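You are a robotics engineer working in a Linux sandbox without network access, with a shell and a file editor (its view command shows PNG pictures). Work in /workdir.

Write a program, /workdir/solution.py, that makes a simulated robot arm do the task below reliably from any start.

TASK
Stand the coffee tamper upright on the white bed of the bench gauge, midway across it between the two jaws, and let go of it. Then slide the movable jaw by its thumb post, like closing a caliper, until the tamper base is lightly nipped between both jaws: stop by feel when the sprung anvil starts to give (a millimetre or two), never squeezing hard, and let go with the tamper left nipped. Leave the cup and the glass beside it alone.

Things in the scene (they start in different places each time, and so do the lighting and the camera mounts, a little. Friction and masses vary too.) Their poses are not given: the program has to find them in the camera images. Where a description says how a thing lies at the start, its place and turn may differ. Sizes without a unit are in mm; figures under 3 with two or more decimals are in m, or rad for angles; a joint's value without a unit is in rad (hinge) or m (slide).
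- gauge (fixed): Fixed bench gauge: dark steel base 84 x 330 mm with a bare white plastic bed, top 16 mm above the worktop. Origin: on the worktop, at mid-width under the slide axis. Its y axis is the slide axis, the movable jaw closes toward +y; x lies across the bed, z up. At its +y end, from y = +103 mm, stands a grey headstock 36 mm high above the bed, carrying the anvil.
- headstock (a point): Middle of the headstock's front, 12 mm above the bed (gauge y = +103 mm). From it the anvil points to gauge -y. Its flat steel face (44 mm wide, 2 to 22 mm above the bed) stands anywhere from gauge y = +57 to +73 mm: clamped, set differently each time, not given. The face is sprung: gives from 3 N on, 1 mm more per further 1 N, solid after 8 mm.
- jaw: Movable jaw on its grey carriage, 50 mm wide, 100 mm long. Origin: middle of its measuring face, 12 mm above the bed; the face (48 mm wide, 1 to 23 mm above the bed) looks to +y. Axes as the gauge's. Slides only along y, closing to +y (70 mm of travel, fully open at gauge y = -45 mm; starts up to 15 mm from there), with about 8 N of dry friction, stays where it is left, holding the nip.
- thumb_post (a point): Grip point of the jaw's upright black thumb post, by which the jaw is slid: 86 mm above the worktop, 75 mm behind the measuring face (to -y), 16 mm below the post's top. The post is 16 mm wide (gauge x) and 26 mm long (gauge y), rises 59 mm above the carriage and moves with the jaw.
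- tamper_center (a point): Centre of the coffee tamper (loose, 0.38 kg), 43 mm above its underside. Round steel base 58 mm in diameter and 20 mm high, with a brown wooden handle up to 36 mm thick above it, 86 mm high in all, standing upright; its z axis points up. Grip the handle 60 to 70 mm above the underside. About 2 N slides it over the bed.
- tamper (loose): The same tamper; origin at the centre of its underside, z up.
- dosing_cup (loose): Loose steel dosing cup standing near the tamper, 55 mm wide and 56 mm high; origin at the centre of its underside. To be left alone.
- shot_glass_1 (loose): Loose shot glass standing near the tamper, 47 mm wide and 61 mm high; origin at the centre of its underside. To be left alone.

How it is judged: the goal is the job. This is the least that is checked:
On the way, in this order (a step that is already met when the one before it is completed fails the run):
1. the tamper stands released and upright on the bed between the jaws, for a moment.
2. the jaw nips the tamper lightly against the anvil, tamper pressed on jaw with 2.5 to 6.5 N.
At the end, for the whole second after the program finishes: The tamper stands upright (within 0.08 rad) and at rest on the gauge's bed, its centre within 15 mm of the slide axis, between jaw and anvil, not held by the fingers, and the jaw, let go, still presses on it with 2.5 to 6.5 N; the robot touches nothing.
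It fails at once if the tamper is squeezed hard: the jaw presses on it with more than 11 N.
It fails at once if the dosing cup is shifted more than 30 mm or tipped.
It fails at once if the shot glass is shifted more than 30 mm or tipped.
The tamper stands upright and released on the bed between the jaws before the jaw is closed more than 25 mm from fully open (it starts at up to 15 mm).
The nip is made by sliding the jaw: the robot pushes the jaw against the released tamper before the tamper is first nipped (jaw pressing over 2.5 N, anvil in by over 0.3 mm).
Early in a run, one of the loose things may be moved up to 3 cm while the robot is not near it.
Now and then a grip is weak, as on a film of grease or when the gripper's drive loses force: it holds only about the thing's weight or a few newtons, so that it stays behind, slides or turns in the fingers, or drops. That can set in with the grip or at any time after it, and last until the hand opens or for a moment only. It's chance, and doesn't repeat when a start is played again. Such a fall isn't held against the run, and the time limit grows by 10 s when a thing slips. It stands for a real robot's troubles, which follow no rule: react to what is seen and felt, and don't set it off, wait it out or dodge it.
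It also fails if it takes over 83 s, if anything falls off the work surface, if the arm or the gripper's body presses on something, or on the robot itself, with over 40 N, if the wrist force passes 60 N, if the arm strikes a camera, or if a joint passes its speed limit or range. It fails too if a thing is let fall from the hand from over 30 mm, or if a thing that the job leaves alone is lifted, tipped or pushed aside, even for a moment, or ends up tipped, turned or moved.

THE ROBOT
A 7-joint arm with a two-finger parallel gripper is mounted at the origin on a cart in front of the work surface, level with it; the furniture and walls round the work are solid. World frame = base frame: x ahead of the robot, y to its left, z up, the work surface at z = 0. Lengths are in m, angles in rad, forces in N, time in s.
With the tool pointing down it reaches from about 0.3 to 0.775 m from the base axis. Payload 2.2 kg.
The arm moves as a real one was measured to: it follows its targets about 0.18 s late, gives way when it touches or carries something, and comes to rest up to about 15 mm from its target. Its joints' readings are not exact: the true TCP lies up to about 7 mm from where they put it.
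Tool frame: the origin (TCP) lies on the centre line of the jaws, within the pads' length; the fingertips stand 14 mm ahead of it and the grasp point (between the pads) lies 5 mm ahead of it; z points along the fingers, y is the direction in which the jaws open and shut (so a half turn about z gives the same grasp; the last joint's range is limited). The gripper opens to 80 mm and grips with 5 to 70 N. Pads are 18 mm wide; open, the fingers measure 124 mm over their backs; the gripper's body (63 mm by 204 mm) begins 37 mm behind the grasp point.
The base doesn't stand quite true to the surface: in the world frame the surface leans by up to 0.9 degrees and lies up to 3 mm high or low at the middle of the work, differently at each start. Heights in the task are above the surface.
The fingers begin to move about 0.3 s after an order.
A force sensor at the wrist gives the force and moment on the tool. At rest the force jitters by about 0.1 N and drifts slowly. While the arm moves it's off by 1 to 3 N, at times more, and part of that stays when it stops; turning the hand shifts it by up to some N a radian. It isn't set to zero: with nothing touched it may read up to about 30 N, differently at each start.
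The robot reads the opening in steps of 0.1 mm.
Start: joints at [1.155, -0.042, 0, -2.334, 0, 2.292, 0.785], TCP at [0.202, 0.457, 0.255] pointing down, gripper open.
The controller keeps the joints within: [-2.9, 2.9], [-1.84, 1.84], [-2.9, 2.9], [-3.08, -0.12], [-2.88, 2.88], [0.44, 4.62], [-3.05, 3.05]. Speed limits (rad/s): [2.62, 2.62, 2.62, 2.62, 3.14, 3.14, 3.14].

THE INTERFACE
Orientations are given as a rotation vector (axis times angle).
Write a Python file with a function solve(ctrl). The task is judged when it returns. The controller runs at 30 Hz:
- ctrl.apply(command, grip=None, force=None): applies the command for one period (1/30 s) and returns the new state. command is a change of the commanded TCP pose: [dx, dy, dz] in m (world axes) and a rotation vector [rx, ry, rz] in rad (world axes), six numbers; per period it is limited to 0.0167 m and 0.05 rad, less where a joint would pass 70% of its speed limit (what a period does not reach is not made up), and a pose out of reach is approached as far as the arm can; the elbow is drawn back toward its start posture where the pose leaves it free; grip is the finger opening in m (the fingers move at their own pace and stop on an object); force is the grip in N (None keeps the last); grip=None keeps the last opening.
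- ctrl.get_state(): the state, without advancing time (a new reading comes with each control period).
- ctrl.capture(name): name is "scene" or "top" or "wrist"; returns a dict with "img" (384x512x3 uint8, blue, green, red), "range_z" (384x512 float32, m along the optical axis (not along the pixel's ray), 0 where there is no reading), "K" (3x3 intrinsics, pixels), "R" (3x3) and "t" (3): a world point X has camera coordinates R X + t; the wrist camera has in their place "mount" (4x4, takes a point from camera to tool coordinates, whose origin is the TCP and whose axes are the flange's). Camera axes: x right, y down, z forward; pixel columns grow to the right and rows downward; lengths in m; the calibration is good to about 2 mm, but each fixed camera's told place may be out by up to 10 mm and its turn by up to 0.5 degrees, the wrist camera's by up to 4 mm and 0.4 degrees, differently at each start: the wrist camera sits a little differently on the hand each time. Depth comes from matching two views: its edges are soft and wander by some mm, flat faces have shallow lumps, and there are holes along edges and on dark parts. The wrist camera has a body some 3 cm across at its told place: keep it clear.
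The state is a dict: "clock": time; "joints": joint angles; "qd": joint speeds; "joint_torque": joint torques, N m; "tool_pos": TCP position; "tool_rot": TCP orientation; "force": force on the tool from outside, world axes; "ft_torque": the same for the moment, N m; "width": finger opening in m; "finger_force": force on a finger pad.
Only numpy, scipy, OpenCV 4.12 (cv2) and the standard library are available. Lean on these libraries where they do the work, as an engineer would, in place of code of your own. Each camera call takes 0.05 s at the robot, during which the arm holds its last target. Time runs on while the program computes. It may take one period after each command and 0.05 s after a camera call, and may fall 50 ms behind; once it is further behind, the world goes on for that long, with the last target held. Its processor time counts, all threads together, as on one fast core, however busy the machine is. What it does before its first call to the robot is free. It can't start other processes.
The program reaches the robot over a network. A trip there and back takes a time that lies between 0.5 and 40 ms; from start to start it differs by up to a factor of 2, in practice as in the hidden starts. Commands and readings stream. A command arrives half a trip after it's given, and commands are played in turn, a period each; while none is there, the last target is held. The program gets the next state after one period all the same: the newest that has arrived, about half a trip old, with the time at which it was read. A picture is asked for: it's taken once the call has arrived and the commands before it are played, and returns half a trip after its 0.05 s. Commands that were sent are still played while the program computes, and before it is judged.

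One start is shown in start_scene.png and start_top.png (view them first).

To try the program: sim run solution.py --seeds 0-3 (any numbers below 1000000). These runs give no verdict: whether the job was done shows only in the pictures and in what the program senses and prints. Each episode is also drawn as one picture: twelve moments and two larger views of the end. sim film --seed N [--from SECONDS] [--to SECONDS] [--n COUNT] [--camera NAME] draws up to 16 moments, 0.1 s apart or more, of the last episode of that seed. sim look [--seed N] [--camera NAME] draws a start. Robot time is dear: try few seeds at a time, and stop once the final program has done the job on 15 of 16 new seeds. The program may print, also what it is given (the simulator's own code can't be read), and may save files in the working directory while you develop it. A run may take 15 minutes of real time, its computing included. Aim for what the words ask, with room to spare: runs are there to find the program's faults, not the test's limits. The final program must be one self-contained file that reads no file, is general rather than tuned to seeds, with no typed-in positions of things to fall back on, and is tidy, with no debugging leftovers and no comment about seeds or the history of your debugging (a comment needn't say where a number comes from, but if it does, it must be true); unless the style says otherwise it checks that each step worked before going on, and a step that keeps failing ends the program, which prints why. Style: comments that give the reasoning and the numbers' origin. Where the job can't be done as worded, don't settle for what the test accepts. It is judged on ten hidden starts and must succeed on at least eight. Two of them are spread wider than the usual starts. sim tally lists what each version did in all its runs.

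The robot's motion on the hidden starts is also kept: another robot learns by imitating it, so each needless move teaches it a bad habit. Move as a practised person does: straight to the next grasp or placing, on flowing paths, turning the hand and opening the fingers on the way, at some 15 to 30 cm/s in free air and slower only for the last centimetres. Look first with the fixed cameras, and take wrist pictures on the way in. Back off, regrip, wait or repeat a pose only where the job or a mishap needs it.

View /workdir/start_scene.png

View /workdir/start_top.png

```bash
cd /workdir; ls -la; sim --help; sim run --help; sim look --help; sim film --help; nproc; python -c "import matplotlib; print(1)"
```

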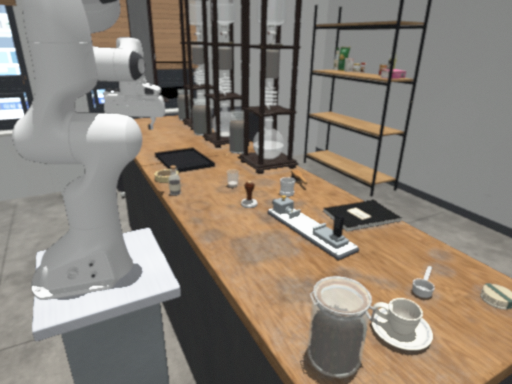

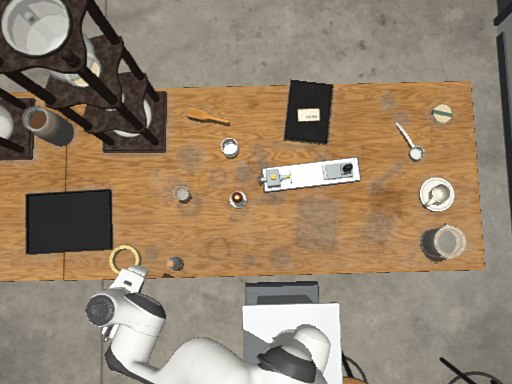

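```text
total 560
drwxr-xr-x  3 agent agent   4096 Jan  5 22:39 .
drwxr-xr-x 23 root  root    4096 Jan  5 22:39 ..
drwxr-xr-x  2 agent agent   4096 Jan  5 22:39 pics
-rw-r--r--  1 agent agent 265371 Jan  1  1970 start_scene.png
-rw-r--r--  1 agent agent 294199 Jan  1  1970 start_top.png
usage: sim [-h] {run,look,film,tally} ...

positional arguments:
  {run,look,film,tally}

options:
  -h, --help            show this help message and exit
usage: sim run [-h] [--seeds SEEDS] [--film] program

positional arguments:
  program

options:
  -h, --help     show this help message and exit
  --seeds SEEDS
  --film
usage: sim look [-h] [--seed SEED] [--camera CAMERA]

options:
  -h, --help       show this help message and exit
  --seed SEED
  --camera CAMERA
usage: sim film [-h] [--seed SEED] [--from START] [--to STOP] [--n N]
                [--camera CAMERA]

options:
  -h, --help       show this help message and exit
  --seed SEED
  --from START
  --to STOP
  --n N
  --camera CAMERA
4
Traceback (most recent call last):
  File "<string>", line 1, in <module>
    import matplotlib; print(1)
    ^^^^^^^^^^^^^^^^^
ModuleNotFoundError: No module named 'matplotlib'
```

```bash
cd /workdir; mkdir -p data; cat > cap.py <<'E'
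import pickle, time, numpy as np
def solve(ctrl):
    d={n:ctrl.capture(n) for n in ("scene","top","wrist")}
    d['top2']=ctrl.capture('top')
    d['state']=ctrl.get_state()
    name='data/s_%d.pkl'%(time.time_ns()%10**12)
    pickle.dump(d,open(name,'wb'))
    print(name)
    print(d['state'])
    for n in ("scene","top","wrist"):
        print(n,{k:np.round(v,3).tolist() for k,v in d[n].items() if k not in('img','range_z')})
E
time sim run cap.py --seeds 0-7; ls pics data
```

```text
seed 0: ran (1.52 s)
  peaks (forces smoothed over 0.04 s; joint_speed as a share of its limit): {'wrist_N': 0.04, 'joint_speed': 0.0}
  printed:
    data/s_791538739258.pkl
    {'clock': 0.225, 'joints': array([ 1.15489912e+00, -4.27778815e-02,  9.97473996e-05, -2.33356488e+00,
            3.37270516e-07,  2.29232721e+00,  7.85398820e-01]), 'qd': array([ 0.00253822,  0.00032761, -0.00049827, -0.00023269,  0.00099884,
            0.00093571, -0.00012661]), 'joint_torque': array([ -0.11155181, -26.61213328,  -0.13808297,  20.46688808,
             0.47178128,   2.20489053,   0.08613263]), 'tool_pos': array([0.20209009, 0.45769151, 0.25559825]), 'tool_rot': array([-2.63142143e+00, -1.71463119e+00, -2.02991722e-03]), 'force': array([ 2.80135178,  5.26831159, -8.83727116]), 'ft_torque': array([ 0.11844892, -0.15070692, -0.05248688]), 'finger_force': 0.0, 'width': 0.08055}
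    scene {'K': [[351.785, 0.0, 258.905], [0.0, 351.785, 188.775], [0.0, 0.0, 1.0]], 'R': [[0.868, -0.495, -0.037], [-0.224, -0.323, -0.919], [0.444, 0.806, -0.391]], 't': [-0.395, 0.218, 0.893]}
    top {'K': [[507.306, 0.0, 264.749], [0.0, 507.306, 189.461], [0.0, 0.0, 1.0]], 'R': [[-0.0, -1.0, -0.007], [-0.995, 0.001, -0.103], [0.103, 0.007, -0.995]], 't': [0.111, 0.535, 1.639]}
    wrist {'K': [[429.61, 0.0, 256.718], [0.0, 429.61, 198.492], [0.0, 0.0, 1.0]], 'mount': [[-0.0, -0.945, -0.327, 0.069], [1.0, -0.0, -0.001, -0.013], [0.001, -0.327, 0.945, -0.078], [0.0, 0.0, 0.0, 1.0]]}
seed 1: ran (1.52 s)
  peaks (forces smoothed over 0.04 s; joint_speed as a share of its limit): {'wrist_N': 0.04, 'joint_speed': 0.0}
  printed:
    data/s_791551267278.pkl
    {'clock': 0.225, 'joints': array([ 1.15490011e+00, -4.27706658e-02,  9.98427137e-05, -2.33355900e+00,
            6.29350555e-07,  2.29233152e+00,  7.85400869e-01]), 'qd': array([-0.00027926,  0.00179646, -0.00034918, -0.00013718,  0.00069422,
           -0.0013376 , -0.00036173]), 'joint_torque': array([ -0.31952938, -26.33048724,  -0.35151427,  20.61019919,
             0.47632121,   2.25961612,   0.112634  ]), 'tool_pos': array([0.20209064, 0.45769417, 0.25559756]), 'tool_rot': array([-2.63142091e+00, -1.71462868e+00, -2.03363312e-03]), 'force': array([ 0.75075587, -5.08318689, -2.33791794]), 'ft_torque': array([-0.06112289,  0.02469007, -0.06852811]), 'finger_force': 0.0, 'width': 0.08055}
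    scene {'K': [[351.785, 0.0, 258.905], [0.0, 351.785, 188.775], [0.0, 0.0, 1.0]], 'R': [[0.869, -0.495, -0.013], [-0.212, -0.347, -0.914], [0.448, 0.797, -0.406]], 't': [-0.416, 0.218, 0.866]}
    top {'K': [[507.306, 0.0, 264.749], [0.0, 507.306, 189.461], [0.0, 0.0, 1.0]], 'R': [[-0.019, -1.0, 0.002], [-0.997, 0.019, -0.072], [0.072, -0.003, -0.997]], 't': [0.109, 0.495, 1.646]}
    wrist {'K': [[429.61, 0.0, 256.718], [0.0, 429.61, 198.492], [0.0, 0.0, 1.0]], 'mount': [[-0.0, -0.945, -0.327, 0.069], [1.0, -0.0, -0.001, -0.013], [0.001, -0.327, 0.945, -0.078], [0.0, 0.0, 0.0, 1.0]]}
seed 2: ran (1.52 s)
  peaks (forces smoothed over 0.04 s; joint_speed as a share of its limit): {'wrist_N': 0.06, 'joint_speed': 0.0}
  printed:
    data/s_791590347785.pkl
    {'clock': 0.2167, 'joints': array([ 1.15490073e+00, -4.27794113e-02,  9.77141920e-05, -2.33356733e+00,
           -1.27682307e-06,  2.29233019e+00,  7.85400676e-01]), 'qd': array([ 1.43877564e-05,  2.12670279e-03, -3.91979177e-04,  1.86317574e-03,
           -9.75776606e-04, -8.49372632e-04, -7.46343705e-04]), 'joint_torque': array([ -0.03311772, -26.64124454,  -0.05266924,  20.43920261,
             0.46771962,   2.13422841,   0.15503635]), 'tool_pos': array([0.20209032, 0.45769114, 0.25559822]), 'tool_rot': array([-2.63142233e+00, -1.71462949e+00, -2.03357716e-03]), 'force': array([-0.25101701, -1.83258612, -7.52318043]), 'ft_torque': array([ 0.06923541,  0.09930398, -0.01739334]), 'finger_force': 0.0, 'width': 0.08055}
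    scene {'K': [[351.785, 0.0, 258.905], [0.0, 351.785, 188.775], [0.0, 0.0, 1.0]], 'R': [[0.872, -0.489, 0.0], [-0.193, -0.345, -0.918], [0.449, 0.801, -0.396]], 't': [-0.402, 0.196, 0.892]}
    top {'K': [[507.306, 0.0, 264.749], [0.0, 507.306, 189.461], [0.0, 0.0, 1.0]], 'R': [[-0.03, -0.999, -0.017], [-0.994, 0.032, -0.106], [0.106, 0.014, -0.994]], 't': [0.116, 0.518, 1.66]}
    wrist {'K': [[429.61, 0.0, 256.718], [0.0, 429.61, 198.492], [0.0, 0.0, 1.0]], 'mount': [[-0.0, -0.945, -0.327, 0.069], [1.0, -0.0, -0.001, -0.013], [0.001, -0.327, 0.945, -0.078], [0.0, 0.0, 0.0, 1.0]]}
seed 3: ran (1.53 s)
  peaks (forces smoothed over 0.04 s; joint_speed as a share of its limit): {'wrist_N': 0.04, 'joint_speed': 0.0}
  printed:
    data/s_791542971938.pkl
    {'clock': 0.2333, 'joints': array([ 1.15489989e+00, -4.27779282e-02,  5.78428545e-05, -2.33356309e+00,
            8.11869577e-07,  2.29233123e+00,  7.85400392e-01]), 'qd': array([-0.00048629,  0.00031979, -0.0003774 , -0.00032258, -0.00110579,
            0.00067108,  0.00019958]), 'joint_torque': array([  0.3314553 , -26.67225716,   0.24804008,  20.42800106,
             0.47342787,   2.2604184 ,   0.1355511 ]), 'tool_pos': array([0.20210935, 0.45768469, 0.25559941]), 'tool_rot': array([-2.63145412e+00, -1.71457192e+00, -2.03580386e-03]), 'force': array([2.47067092e+00, 1.66993732e-03, 2.17099575e-01]), 'ft_torque': array([ 0.00323947, -0.04289066, -0.02319361]), 'finger_force': 0.0, 'width': 0.08055}
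    scene {'K': [[351.785, 0.0, 258.905], [0.0, 351.785, 188.775], [0.0, 0.0, 1.0]], 'R': [[0.883, -0.468, 0.037], [-0.154, -0.362, -0.92], [0.443, 0.806, -0.391]], 't': [-0.4, 0.191, 0.88]}
    top {'K': [[507.306, 0.0, 264.749], [0.0, 507.306, 189.461], [0.0, 0.0, 1.0]], 'R': [[-0.012, -1.0, -0.005], [-0.994, 0.013, -0.105], [0.105, 0.003, -0.994]], 't': [0.099, 0.511, 1.653]}
    wrist {'K': [[429.61, 0.0, 256.718], [0.0, 429.61, 198.492], [0.0, 0.0, 1.0]], 'mount': [[-0.0, -0.945, -0.327, 0.069], [1.0, -0.0, -0.001, -0.013], [0.001, -0.327, 0.945, -0.078], [0.0, 0.0, 0.0, 1.0]]}
seed 4: ran (1.53 s)
  peaks (forces smoothed over 0.04 s; joint_speed as a share of its limit): {'wrist_N': 0.04, 'joint_speed': 0.0}
  printed:
    data/s_796293447395.pkl
    {'clock': 0.2333, 'joints': array([ 1.15490074e+00, -4.27718516e-02,  9.72712570e-05, -2.33356078e+00,
            1.91808938e-06,  2.29232390e+00,  7.85398554e-01]), 'qd': array([ 0.00105873,  0.0005885 ,  0.00027441, -0.00024203, -0.00014523,
            0.00053598,  0.00103624]), 'joint_torque': array([ -0.21953202, -26.29154216,  -0.23203505,  20.59647376,
             0.52441609,   2.18476458,   0.11042488]), 'tool_pos': array([0.20209053, 0.45769184, 0.25559671]), 'tool_rot': array([-2.63142433e+00, -1.71463001e+00, -2.02191642e-03]), 'force': array([-6.18260129, -0.53441928, -1.91129008]), 'ft_torque': array([-0.00411283,  0.19277805, -0.06703095]), 'finger_force': 0.0, 'width': 0.08055}
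    scene {'K': [[351.785, 0.0, 258.905], [0.0, 351.785, 188.775], [0.0, 0.0, 1.0]], 'R': [[0.871, -0.492, -0.005], [-0.217, -0.376, -0.901], [0.441, 0.785, -0.435]], 't': [-0.408, 0.213, 0.883]}
    top {'K': [[507.306, 0.0, 264.749], [0.0, 507.306, 189.461], [0.0, 0.0, 1.0]], 'R': [[-0.035, -0.999, 0.006], [-0.995, 0.035, -0.097], [0.096, -0.01, -0.995]], 't': [0.108, 0.531, 1.632]}
    wrist {'K': [[429.61, 0.0, 256.718], [0.0, 429.61, 198.492], [0.0, 0.0, 1.0]], 'mount': [[-0.0, -0.945, -0.327, 0.069], [1.0, -0.0, -0.001, -0.013], [0.001, -0.327, 0.945, -0.078], [0.0, 0.0, 0.0, 1.0]]}
seed 5: ran (1.53 s)
  peaks (forces smoothed over 0.04 s; joint_speed as a share of its limit): {'wrist_N': 0.04, 'joint_speed': 0.0}
  printed:
    data/s_796207307990.pkl
    {'clock': 0.2333, 'joints': array([ 1.15490285e+00, -4.27775333e-02,  1.01284700e-04, -2.33356676e+00,
           -1.34845817e-06,  2.29232869e+00,  7.85400486e-01]), 'qd': array([-0.00063638, -0.00109774,  0.00101739,  0.00075848,  0.00019854,
            0.00011908,  0.00045968]), 'joint_torque': array([ -0.11967659, -26.64403289,  -0.15881946,  20.43558626,
             0.47988069,   2.17339116,   0.18310981]), 'tool_pos': array([0.20208764, 0.45769208, 0.2555974 ]), 'tool_rot': array([-2.63141868e+00, -1.71463821e+00, -2.03006173e-03]), 'force': array([ 1.22559599, -6.1889833 , -1.21809708]), 'ft_torque': array([-0.37731523, -0.13013721,  0.26814587]), 'finger_force': 0.0, 'width': 0.08055}
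    scene {'K': [[351.785, 0.0, 258.905], [0.0, 351.785, 188.775], [0.0, 0.0, 1.0]], 'R': [[0.862, -0.506, -0.02], [-0.207, -0.315, -0.926], [0.462, 0.803, -0.377]], 't': [-0.406, 0.231, 0.853]}
    top {'K': [[507.306, 0.0, 264.749], [0.0, 507.306, 189.461], [0.0, 0.0, 1.0]], 'R': [[-0.023, -1.0, -0.012], [-0.994, 0.024, -0.11], [0.111, 0.009, -0.994]], 't': [0.106, 0.52, 1.652]}
    wrist {'K': [[429.61, 0.0, 256.718], [0.0, 429.61, 198.492], [0.0, 0.0, 1.0]], 'mount': [[-0.0, -0.945, -0.327, 0.069], [1.0, -0.0, -0.001, -0.013], [0.001, -0.327, 0.945, -0.078], [0.0, 0.0, 0.0, 1.0]]}
seed 6: ran (1.52 s)
  peaks (forces smoothed over 0.04 s; joint_speed as a share of its limit): {'wrist_N': 0.04, 'joint_speed': 0.0}
  printed:
    data/s_796260298837.pkl
    {'clock': 0.225, 'joints': array([ 1.15489913e+00, -4.27726428e-02,  9.89669749e-05, -2.33356463e+00,
            1.70011082e-06,  2.29232884e+00,  7.85397150e-01]), 'qd': array([ 2.59111856e-04, -3.47141960e-04,  3.45152561e-04, -1.09359659e-03,
           -8.67265167e-05,  4.91145874e-04, -2.96558120e-04]), 'joint_torque': array([ -0.34631494, -26.36471417,  -0.36861348,  20.58872068,
             0.49225743,   2.24287212,   0.06124584]), 'tool_pos': array([0.20209033, 0.45769144, 0.25559588]), 'tool_rot': array([-2.63142223e+00, -1.71463171e+00, -2.02458600e-03]), 'force': array([-2.71432136,  7.01658953,  0.80556479]), 'ft_torque': array([0.18401392, 0.06249384, 0.02209744]), 'finger_force': 0.0, 'width': 0.08055}
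    scene {'K': [[351.785, 0.0, 258.905], [0.0, 351.785, 188.775], [0.0, 0.0, 1.0]], 'R': [[0.869, -0.495, -0.028], [-0.225, -0.344, -0.912], [0.441, 0.798, -0.41]], 't': [-0.403, 0.245, 0.872]}
    top {'K': [[507.306, 0.0, 264.749], [0.0, 507.306, 189.461], [0.0, 0.0, 1.0]], 'R': [[0.025, -1.0, -0.002], [-0.996, -0.025, -0.09], [0.09, 0.004, -0.996]], 't': [0.072, 0.514, 1.67]}
    wrist {'K': [[429.61, 0.0, 256.718], [0.0, 429.61, 198.492], [0.0, 0.0, 1.0]], 'mount': [[-0.0, -0.945, -0.327, 0.069], [1.0, -0.0, -0.001, -0.013], [0.001, -0.327, 0.945, -0.078], [0.0, 0.0, 0.0, 1.0]]}
seed 7: ran (1.52 s)
  peaks (forces smoothed over 0.04 s; joint_speed as a share of its limit): {'wrist_N': 0.04, 'joint_speed': 0.0}
  printed:
    data/s_796660588973.pkl
    {'clock': 0.225, 'joints': array([ 1.15489865e+00, -4.27804731e-02,  9.54354314e-05, -2.33356925e+00,
            5.22560645e-07,  2.29233170e+00,  7.85401841e-01]), 'qd': array([ 0.00034107, -0.00076473, -0.00037406, -0.00136564,  0.00019961,
            0.00077367, -0.00063988]), 'joint_torque': array([ 9.28481430e-02, -2.67640492e+01,  2.11764567e-02,  2.04011165e+01,
            4.62243217e-01,  2.20270534e+00,  1.50727874e-01]), 'tool_pos': array([0.202092  , 0.45769   , 0.25559806]), 'tool_rot': array([-2.63142676e+00, -1.71461980e+00, -2.03320606e-03]), 'force': array([ 1.4884455 , -4.88582419,  0.52756925]), 'ft_torque': array([-0.10410489, -0.02387636,  0.0024606 ]), 'finger_force': 0.0, 'width': 0.08055}
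    scene {'K': [[351.785, 0.0, 258.905], [0.0, 351.785, 188.775], [0.0, 0.0, 1.0]], 'R': [[0.855, -0.519, -0.017], [-0.204, -0.305, -0.93], [0.478, 0.798, -0.367]], 't': [-0.406, 0.224, 0.87]}
    top {'K': [[507.306, 0.0, 264.749], [0.0, 507.306, 189.461], [0.0, 0.0, 1.0]], 'R': [[-0.014, -1.0, 0.008], [-0.995, 0.013, -0.101], [0.101, -0.01, -0.995]], 't': [0.081, 0.512, 1.631]}
    wrist {'K': [[429.61, 0.0, 256.718], [0.0, 429.61, 198.492], [0.0, 0.0, 1.0]], 'mount': [[-0.0, -0.945, -0.327, 0.069], [1.0, -0.0, -0.001, -0.013], [0.001, -0.327, 0.945, -0.078], [0.0, 0.0, 0.0, 1.0]]}
8 run
data:
s_791538739258.pkl
s_791542971938.pkl
s_791551267278.pkl
s_791590347785.pkl
s_796207307990.pkl
s_796260298837.pkl
s_796293447395.pkl
s_796660588973.pkl

pics:

real	0m10.322s
user	0m0.029s
sys	0m0.000s
```

```bash
cd /workdir; i=0; for n in 791538739258 791551267278 791590347785 791542971938 796293447395 796207307990 796260298837 796660588973; do mv data/s_$n.pkl data/start$i.pkl; i=$((i+1)); done
cat > view1.py <<'E'
import pickle,numpy as np,cv2,sys
def cloud(c):
    z=c['range_z'];K=np.array(c['K']);v,u=np.indices(z.shape)
    P=np.dstack([(u-K[0,2])/K[0,0]*z,(v-K[1,2])/K[1,1]*z,z])
    return (P-np.array(c['t']))@np.array(c['R'])
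rows=[]
for i in range(8):
    d=pickle.load(open(f'data/start{i}.pkl','rb'));c=d['top']
    W=cloud(c);h=cv2.applyColorMap(np.clip((W[...,2]+.02)/.13*255,0,255).astype('u1'),cv2.COLORMAP_TURBO);h[c['range_z']==0]=0
    rows.append(cv2.resize(np.hstack([c['img'][80:280,120:440],h[80:280,120:440]]),None,fx=2.5,fy=2.5,interpolation=cv2.INTER_CUBIC))
cv2.imwrite('a.png',np.vstack(rows[:4]));cv2.imwrite('b.png',np.vstack(rows[4:]))
E
python view1.py; ls data pics
```

View /workdir/a.png

View /workdir/b.png

```text
data:
start0.pkl
start1.pkl
start2.pkl
start3.pkl
start4.pkl
start5.pkl
start6.pkl
start7.pkl

pics:
```

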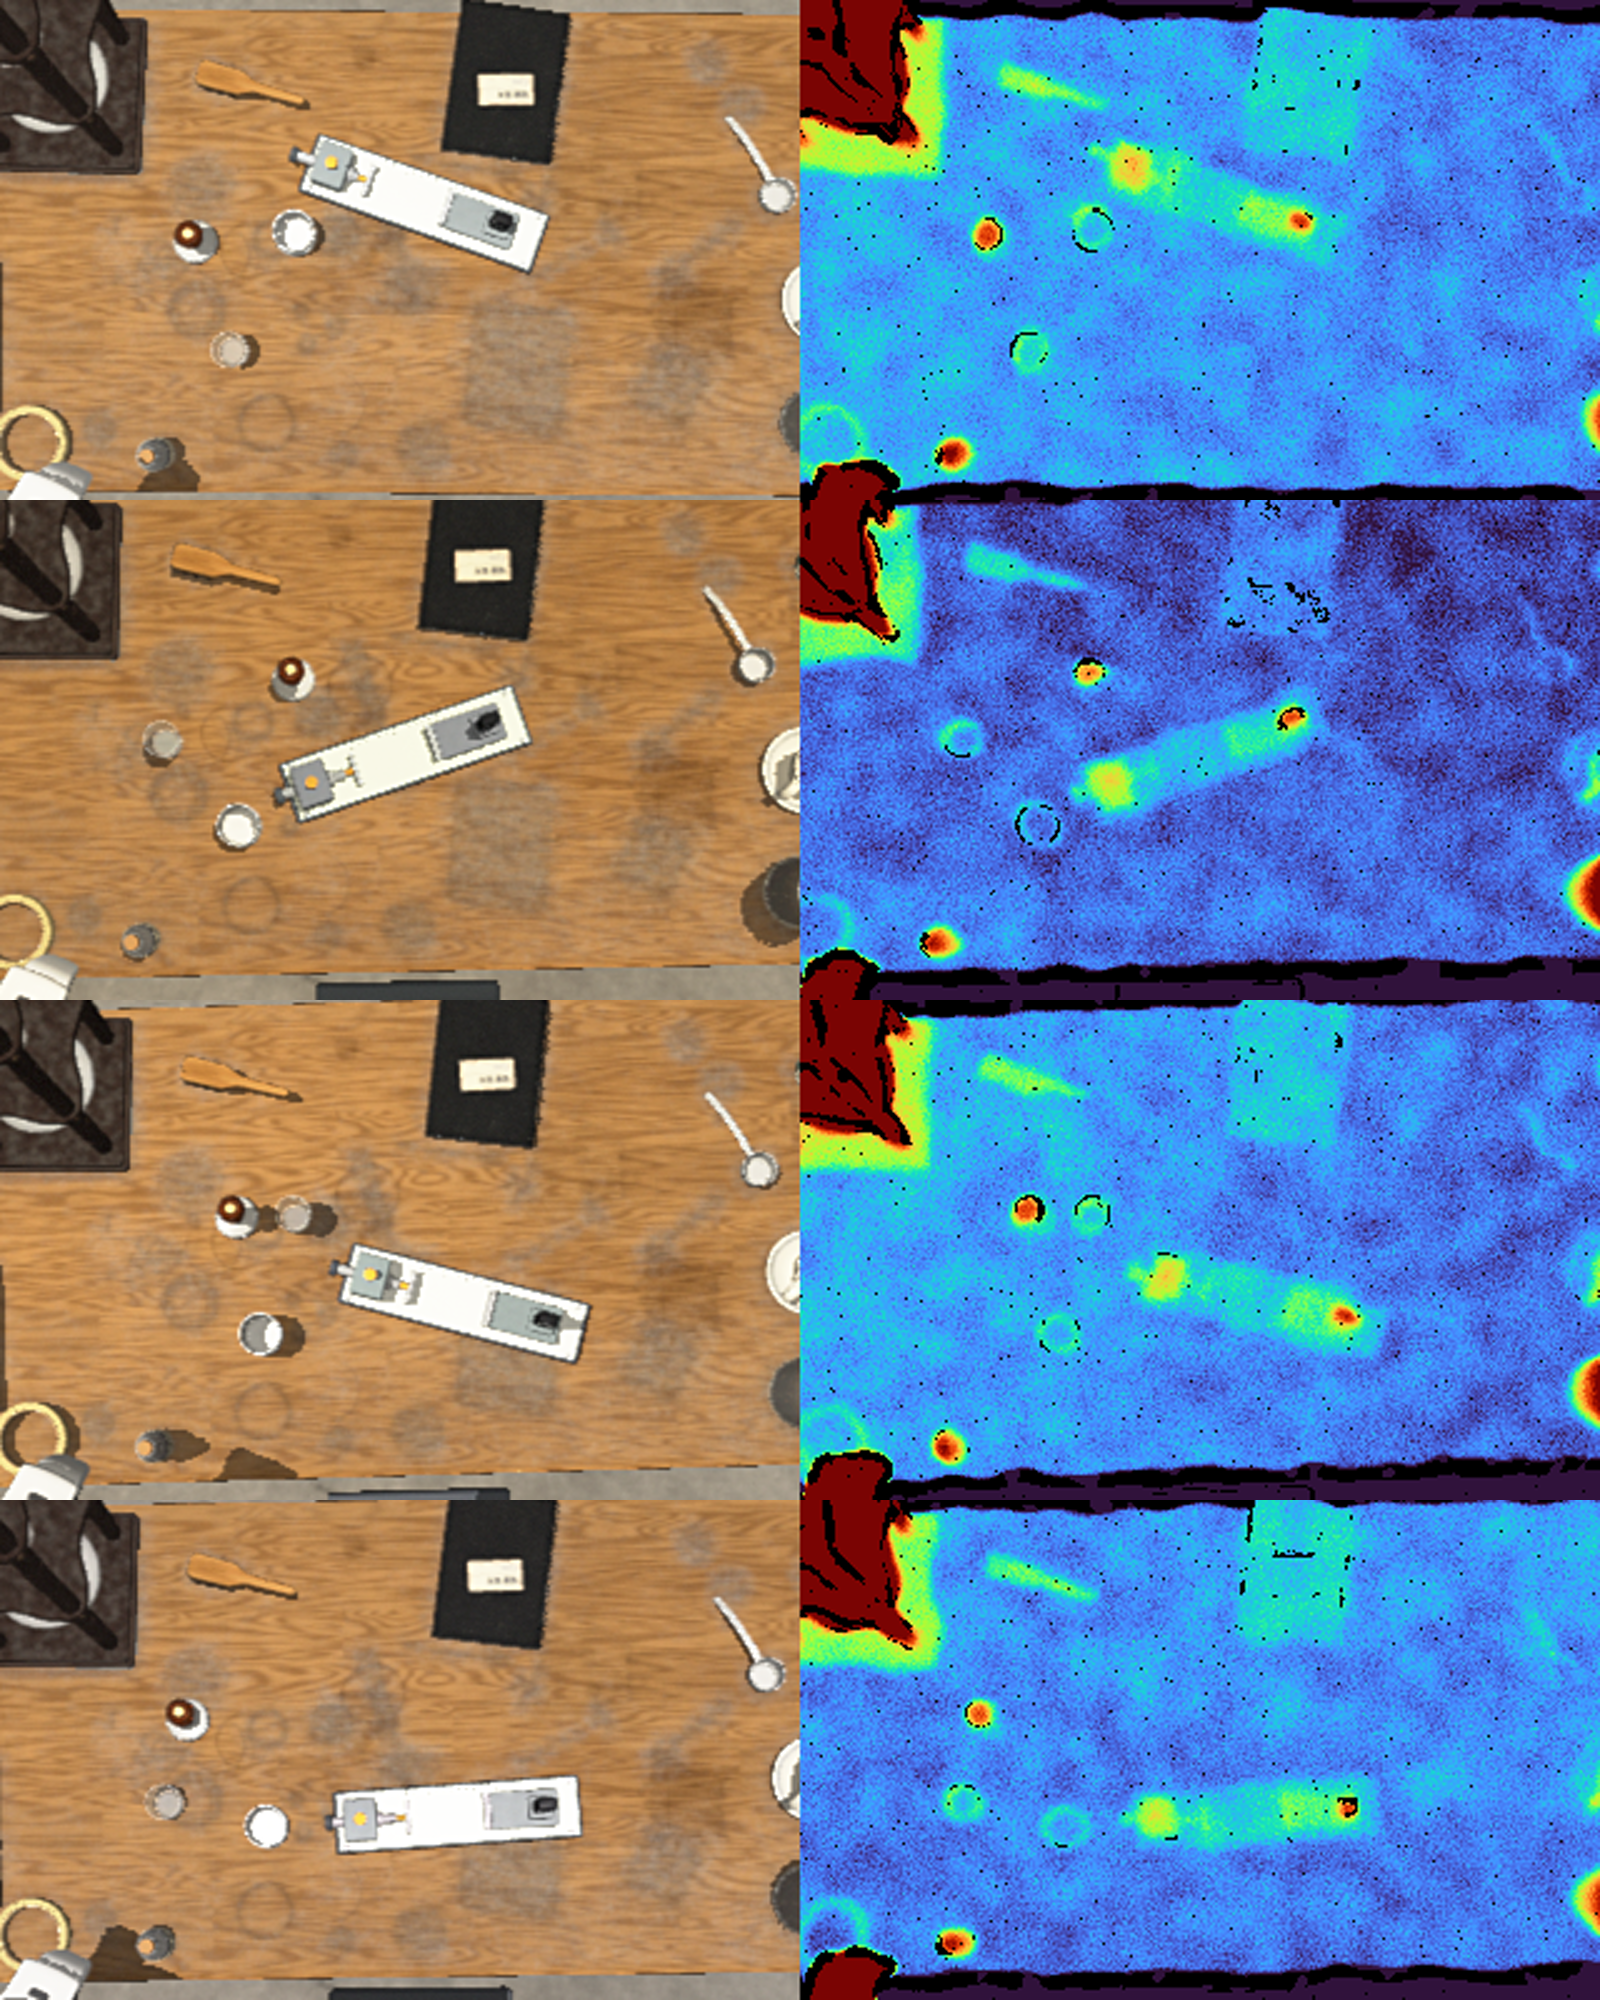

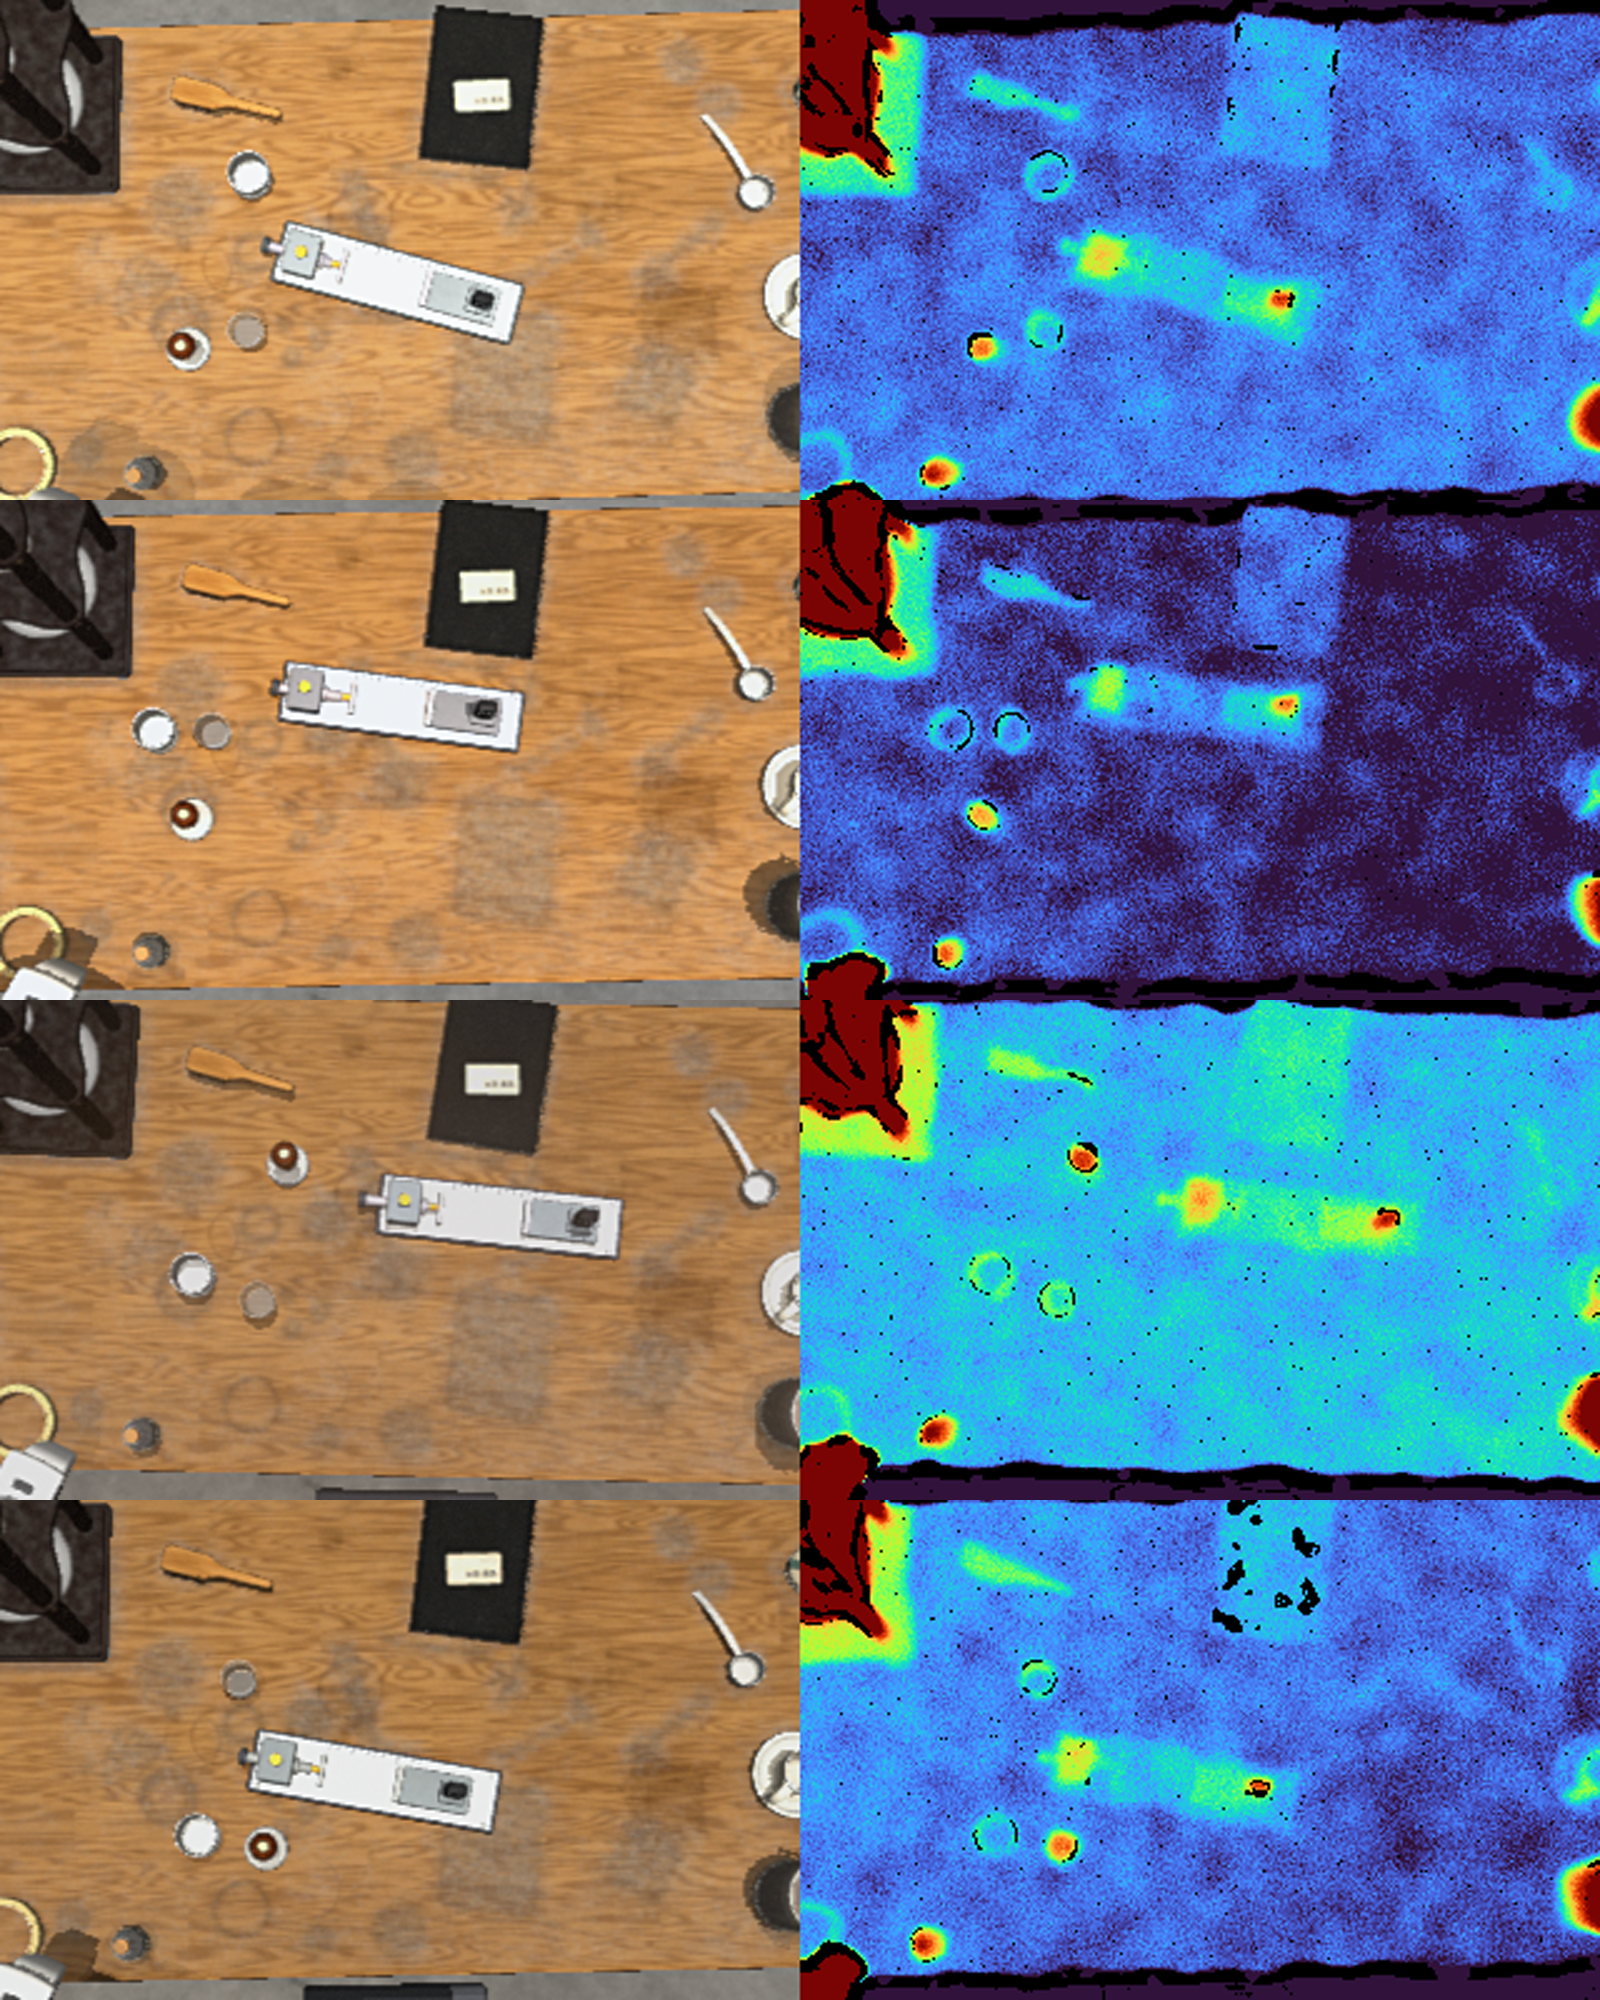

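```bash
cd /workdir; cat > coarse.py <<'E'
import numpy as np, cv2
from scipy import ndimage
from scipy.spatial.transform import Rotation as Rot
class View:
    def __init__(s,c,state=None):
        s.img=c['img'];s.K=np.array(c['K']);s.depth=c['range_z']
        if 'mount' in c:
            M=np.array(c['mount']);Rt=Rot.from_rotvec(state['tool_rot']).as_matrix()
            s.R=Rt@M[:3,:3];s.eye=state['tool_pos']+Rt@M[:3,3]
        else:
            s.R=np.array(c['R']).T;s.eye=-s.R@np.array(c['t'])
    def cloud(s,step=1):
        z=s.depth[::step,::step];v,u=np.nonzero(z>0);z=z[v,u];v=v*step;u=u*step;K=s.K
        P=np.c_[(u-K[0,2])/K[0,0]*z,(v-K[1,2])/K[1,1]*z,z]
        return P@s.R.T+s.eye,s.img[v,u]
    def project(s,P):
        c=(P-s.eye)@s.R@s.K.T
        return c[...,:2]/c[...,2:]
    def sample(s,P,img=None):
        return cv2.remap(s.img if img is None else img,s.project(P).astype('f4'),None,cv2.INTER_LINEAR)
def plane(P):
    P=P[np.abs(P[:,2])<.04];A=np.c_[P[:,:2],np.ones(len(P))];c=np.array([0,0,np.median(P[:,2])])
    for tol in(.015,.01,.007):
        k=np.abs(P[:,2]-A@c)<tol;c=np.linalg.lstsq(A[k],P[k,2],rcond=None)[0]
    return c
def survey(v):
    P,C=v.cloud();r=np.hypot(P[:,0],P[:,1]);k=(P[:,0]>.28)&(r<.9);P=P[k];C=C[k]
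    pl=plane(P[::5]);h=P[:,2]-P[:,:2]@pl[:2]-pl[2]
    c=.004;X,Y=np.meshgrid(np.arange(.2,.9,c),np.arange(-.6,.6,c),indexing='ij')
    o=v.sample(np.dstack([X,Y,pl[0]*X+pl[1]*Y+pl[2]+.016]));w=o.min(2).astype('f4')
    a,b=np.mgrid[-48:49,-48:49]*c;best=[]
    for t in np.radians(np.arange(-90,90,3)):
        gx=a*np.cos(t)+b*np.sin(t);gy=-a*np.sin(t)+b*np.cos(t)
        i=(abs(gx)<.039)&(abs(gy)<.162);ou=(abs(gx)<.055)&(abs(gy)<.178)&~i
        sc=cv2.filter2D(w,-1,(i/i.sum()-ou/ou.sum()).astype('f4'));j=np.unravel_index(sc.argmax(),sc.shape);best.append((sc[j],X[j],Y[j],t))
    g=max(best)
    C=C.astype(float);brown=(C[:,2]>1.5*C[:,1])&(C[:,2]>1.9*C[:,0])&(C[:,2]>35)&(h>.05)&(h<.1)
    Q=P[brown][:,:2];n=(np.linalg.norm(Q[:,None]-Q,axis=2)<.025);j=n.sum(1).argmax()
    return g,Q[n[j]].mean(0),n[j].sum(),len(Q),pl
E
cat > t.py <<'E'
from coarse import *
import pickle,time
for i in range(8):
    d=pickle.load(open(f'data/start{i}.pkl','rb'));t=time.time();r=survey(View(d['top']));print([np.round(x,3) for x in r],time.time()-t)
    print('  depth diff',np.median(abs(d['top']['range_z']-d['top2']['range_z'])))
E
python t.py
cat coarse.py > ex1.py; cat >> ex1.py <<'E'
import pickle
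def down(y): return Rot.from_euler('z',y)*Rot.from_euler('x',np.pi)
def solve(ctrl):
    g,tp,*_=survey(View(ctrl.capture('top')))
    st=ctrl.get_state();cmd=[st['tool_pos'].copy(),Rot.from_rotvec(st['tool_rot'])];log=[];pics=[]
    def step(p,R,**k):
        s=ctrl.apply(np.r_[p-cmd[0],(R*cmd[1].inv()).as_rotvec()],**k);cmd[:]=p,R;log.append(dict(s,cmd=p,cr=R.as_rotvec()))
    def move(p,y,T,hold=.7):
        p0,R0=cmd;dr=(down(y)*R0.inv()).as_rotvec();n=int(T*30)
        for i in range(1,n+1):
            u=i/n;u=u**3*(10-15*u+6*u*u);step(p0+(np.array(p)-p0)*u,Rot.from_rotvec(dr*u)*R0)
        for i in range(int(hold*30)):step(*cmd)
        c=ctrl.capture('wrist');pics.append((c,ctrl.get_state()))
    gy=np.array([-np.sin(g[3]),np.cos(g[3])]);G=np.array(g[1:3])
    move([*tp,.2],.3,2);move([*tp,.13],.3,1)
    move([*G,.19],g[3],2);move([*(G+.015*gy),.13],g[3],1);move([*(G+.015*gy),.09],g[3],1);move([*(G+.015*gy),.14],g[3],1)
    move([*(G-.115*gy),.14],g[3],1.2)
    for i in range(150): step(cmd[0]+np.r_[gy,0]*.01/30,cmd[1])
    for i in range(120): step(cmd[0]+np.r_[gy,0]*.003/30,cmd[1])
    for i in range(30): step(*cmd)
    pickle.dump((log,pics,g,tp),open('data/ex1_%d.pkl'%(g[1]*1000),'wb'));print(g)
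E
sim run ex1.py --seeds 0-1; ls data pics
```

```text
[array([ 1.18573e+02,  6.32000e-01,  2.80000e-02, -3.67000e-01]), array([0.582, 0.334]), np.int64(55), np.int64(55), array([0.   , 0.01 , 0.005])] 0.1523134708404541
  depth diff 0.005295664
[array([1.08508e+02, 5.24000e-01, 4.40000e-02, 3.14000e-01]), array([0.624, 0.191]), np.int64(35), np.int64(35), array([-0.013,  0.006,  0.002])] 0.12732720375061035
  depth diff 0.00522542
[array([ 1.06933e+02,  4.80000e-01, -3.20000e-02, -2.62000e-01]), array([0.607, 0.273]), np.int64(36), np.int64(36), array([0.006, 0.014, 0.   ])] 0.12403273582458496
  depth diff 0.0053672194
[array([ 1.27021e+02,  4.60000e-01, -3.20000e-02,  5.20000e-02]), array([0.589, 0.33 ]), np.int64(46), np.int64(46), array([ 0.011, -0.001, -0.003])] 0.12085556983947754
  depth diff 0.0052934885
[array([ 1.16952e+02,  5.24000e-01,  4.40000e-02, -3.14000e-01]), array([0.444, 0.32 ]), np.int64(41), np.int64(41), array([-0.012, -0.001,  0.005])] 0.12051606178283691
  depth diff 0.005326748
[array([ 1.15302e+02,  6.20000e-01,  4.40000e-02, -1.57000e-01]), array([0.47 , 0.328]), np.int64(47), np.int64(47), array([-0.   ,  0.013, -0.014])] 0.12036633491516113
  depth diff 0.005491972
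[array([ 1.04412e+02,  5.96000e-01, -9.60000e-02, -1.05000e-01]), array([0.654, 0.192]), np.int64(36), np.int64(36), array([-0.005, -0.001,  0.016])] 0.12364935874938965
  depth diff 0.005414009
[array([ 1.09157e+02,  5.08000e-01,  6.00000e-02, -2.09000e-01]), array([0.419, 0.203]), np.int64(52), np.int64(52), array([ 0.015,  0.014, -0.01 ])] 0.12047958374023438
  depth diff 0.0053465366
seed 0: ran (26.02 s, 0.13 s of it while the program computed)
  peaks (forces smoothed over 0.04 s; joint_speed as a share of its limit): {'wrist_N': 1.03, 'joint_speed': 0.25}
  printed:
    (np.float32(118.586914), np.float64(0.6320000000000003), np.float64(0.02800000000000058), np.float64(-0.3665191429188092))
seed 1: ran (26.04 s, 0.13 s of it while the program computed)
  peaks (forces smoothed over 0.04 s; joint_speed as a share of its limit): {'wrist_N': 1.26, 'joint_speed': 0.27}
  printed:
    (np.float32(108.389694), np.float64(0.5240000000000002), np.float64(0.044000000000000594), np.float64(0.3141592653589793))
seed 0 drawn, picture: /workdir/pics/film_10_0.png
seed 1 drawn, picture: /workdir/pics/film_10_1.png
2 run
data:
ex1_524.pkl
ex1_632.pkl
start0.pkl
start1.pkl
start2.pkl
start3.pkl
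start4.pkl
start5.pkl
start6.pkl
start7.pkl

pics:
film_10_0.png
film_10_1.png
```

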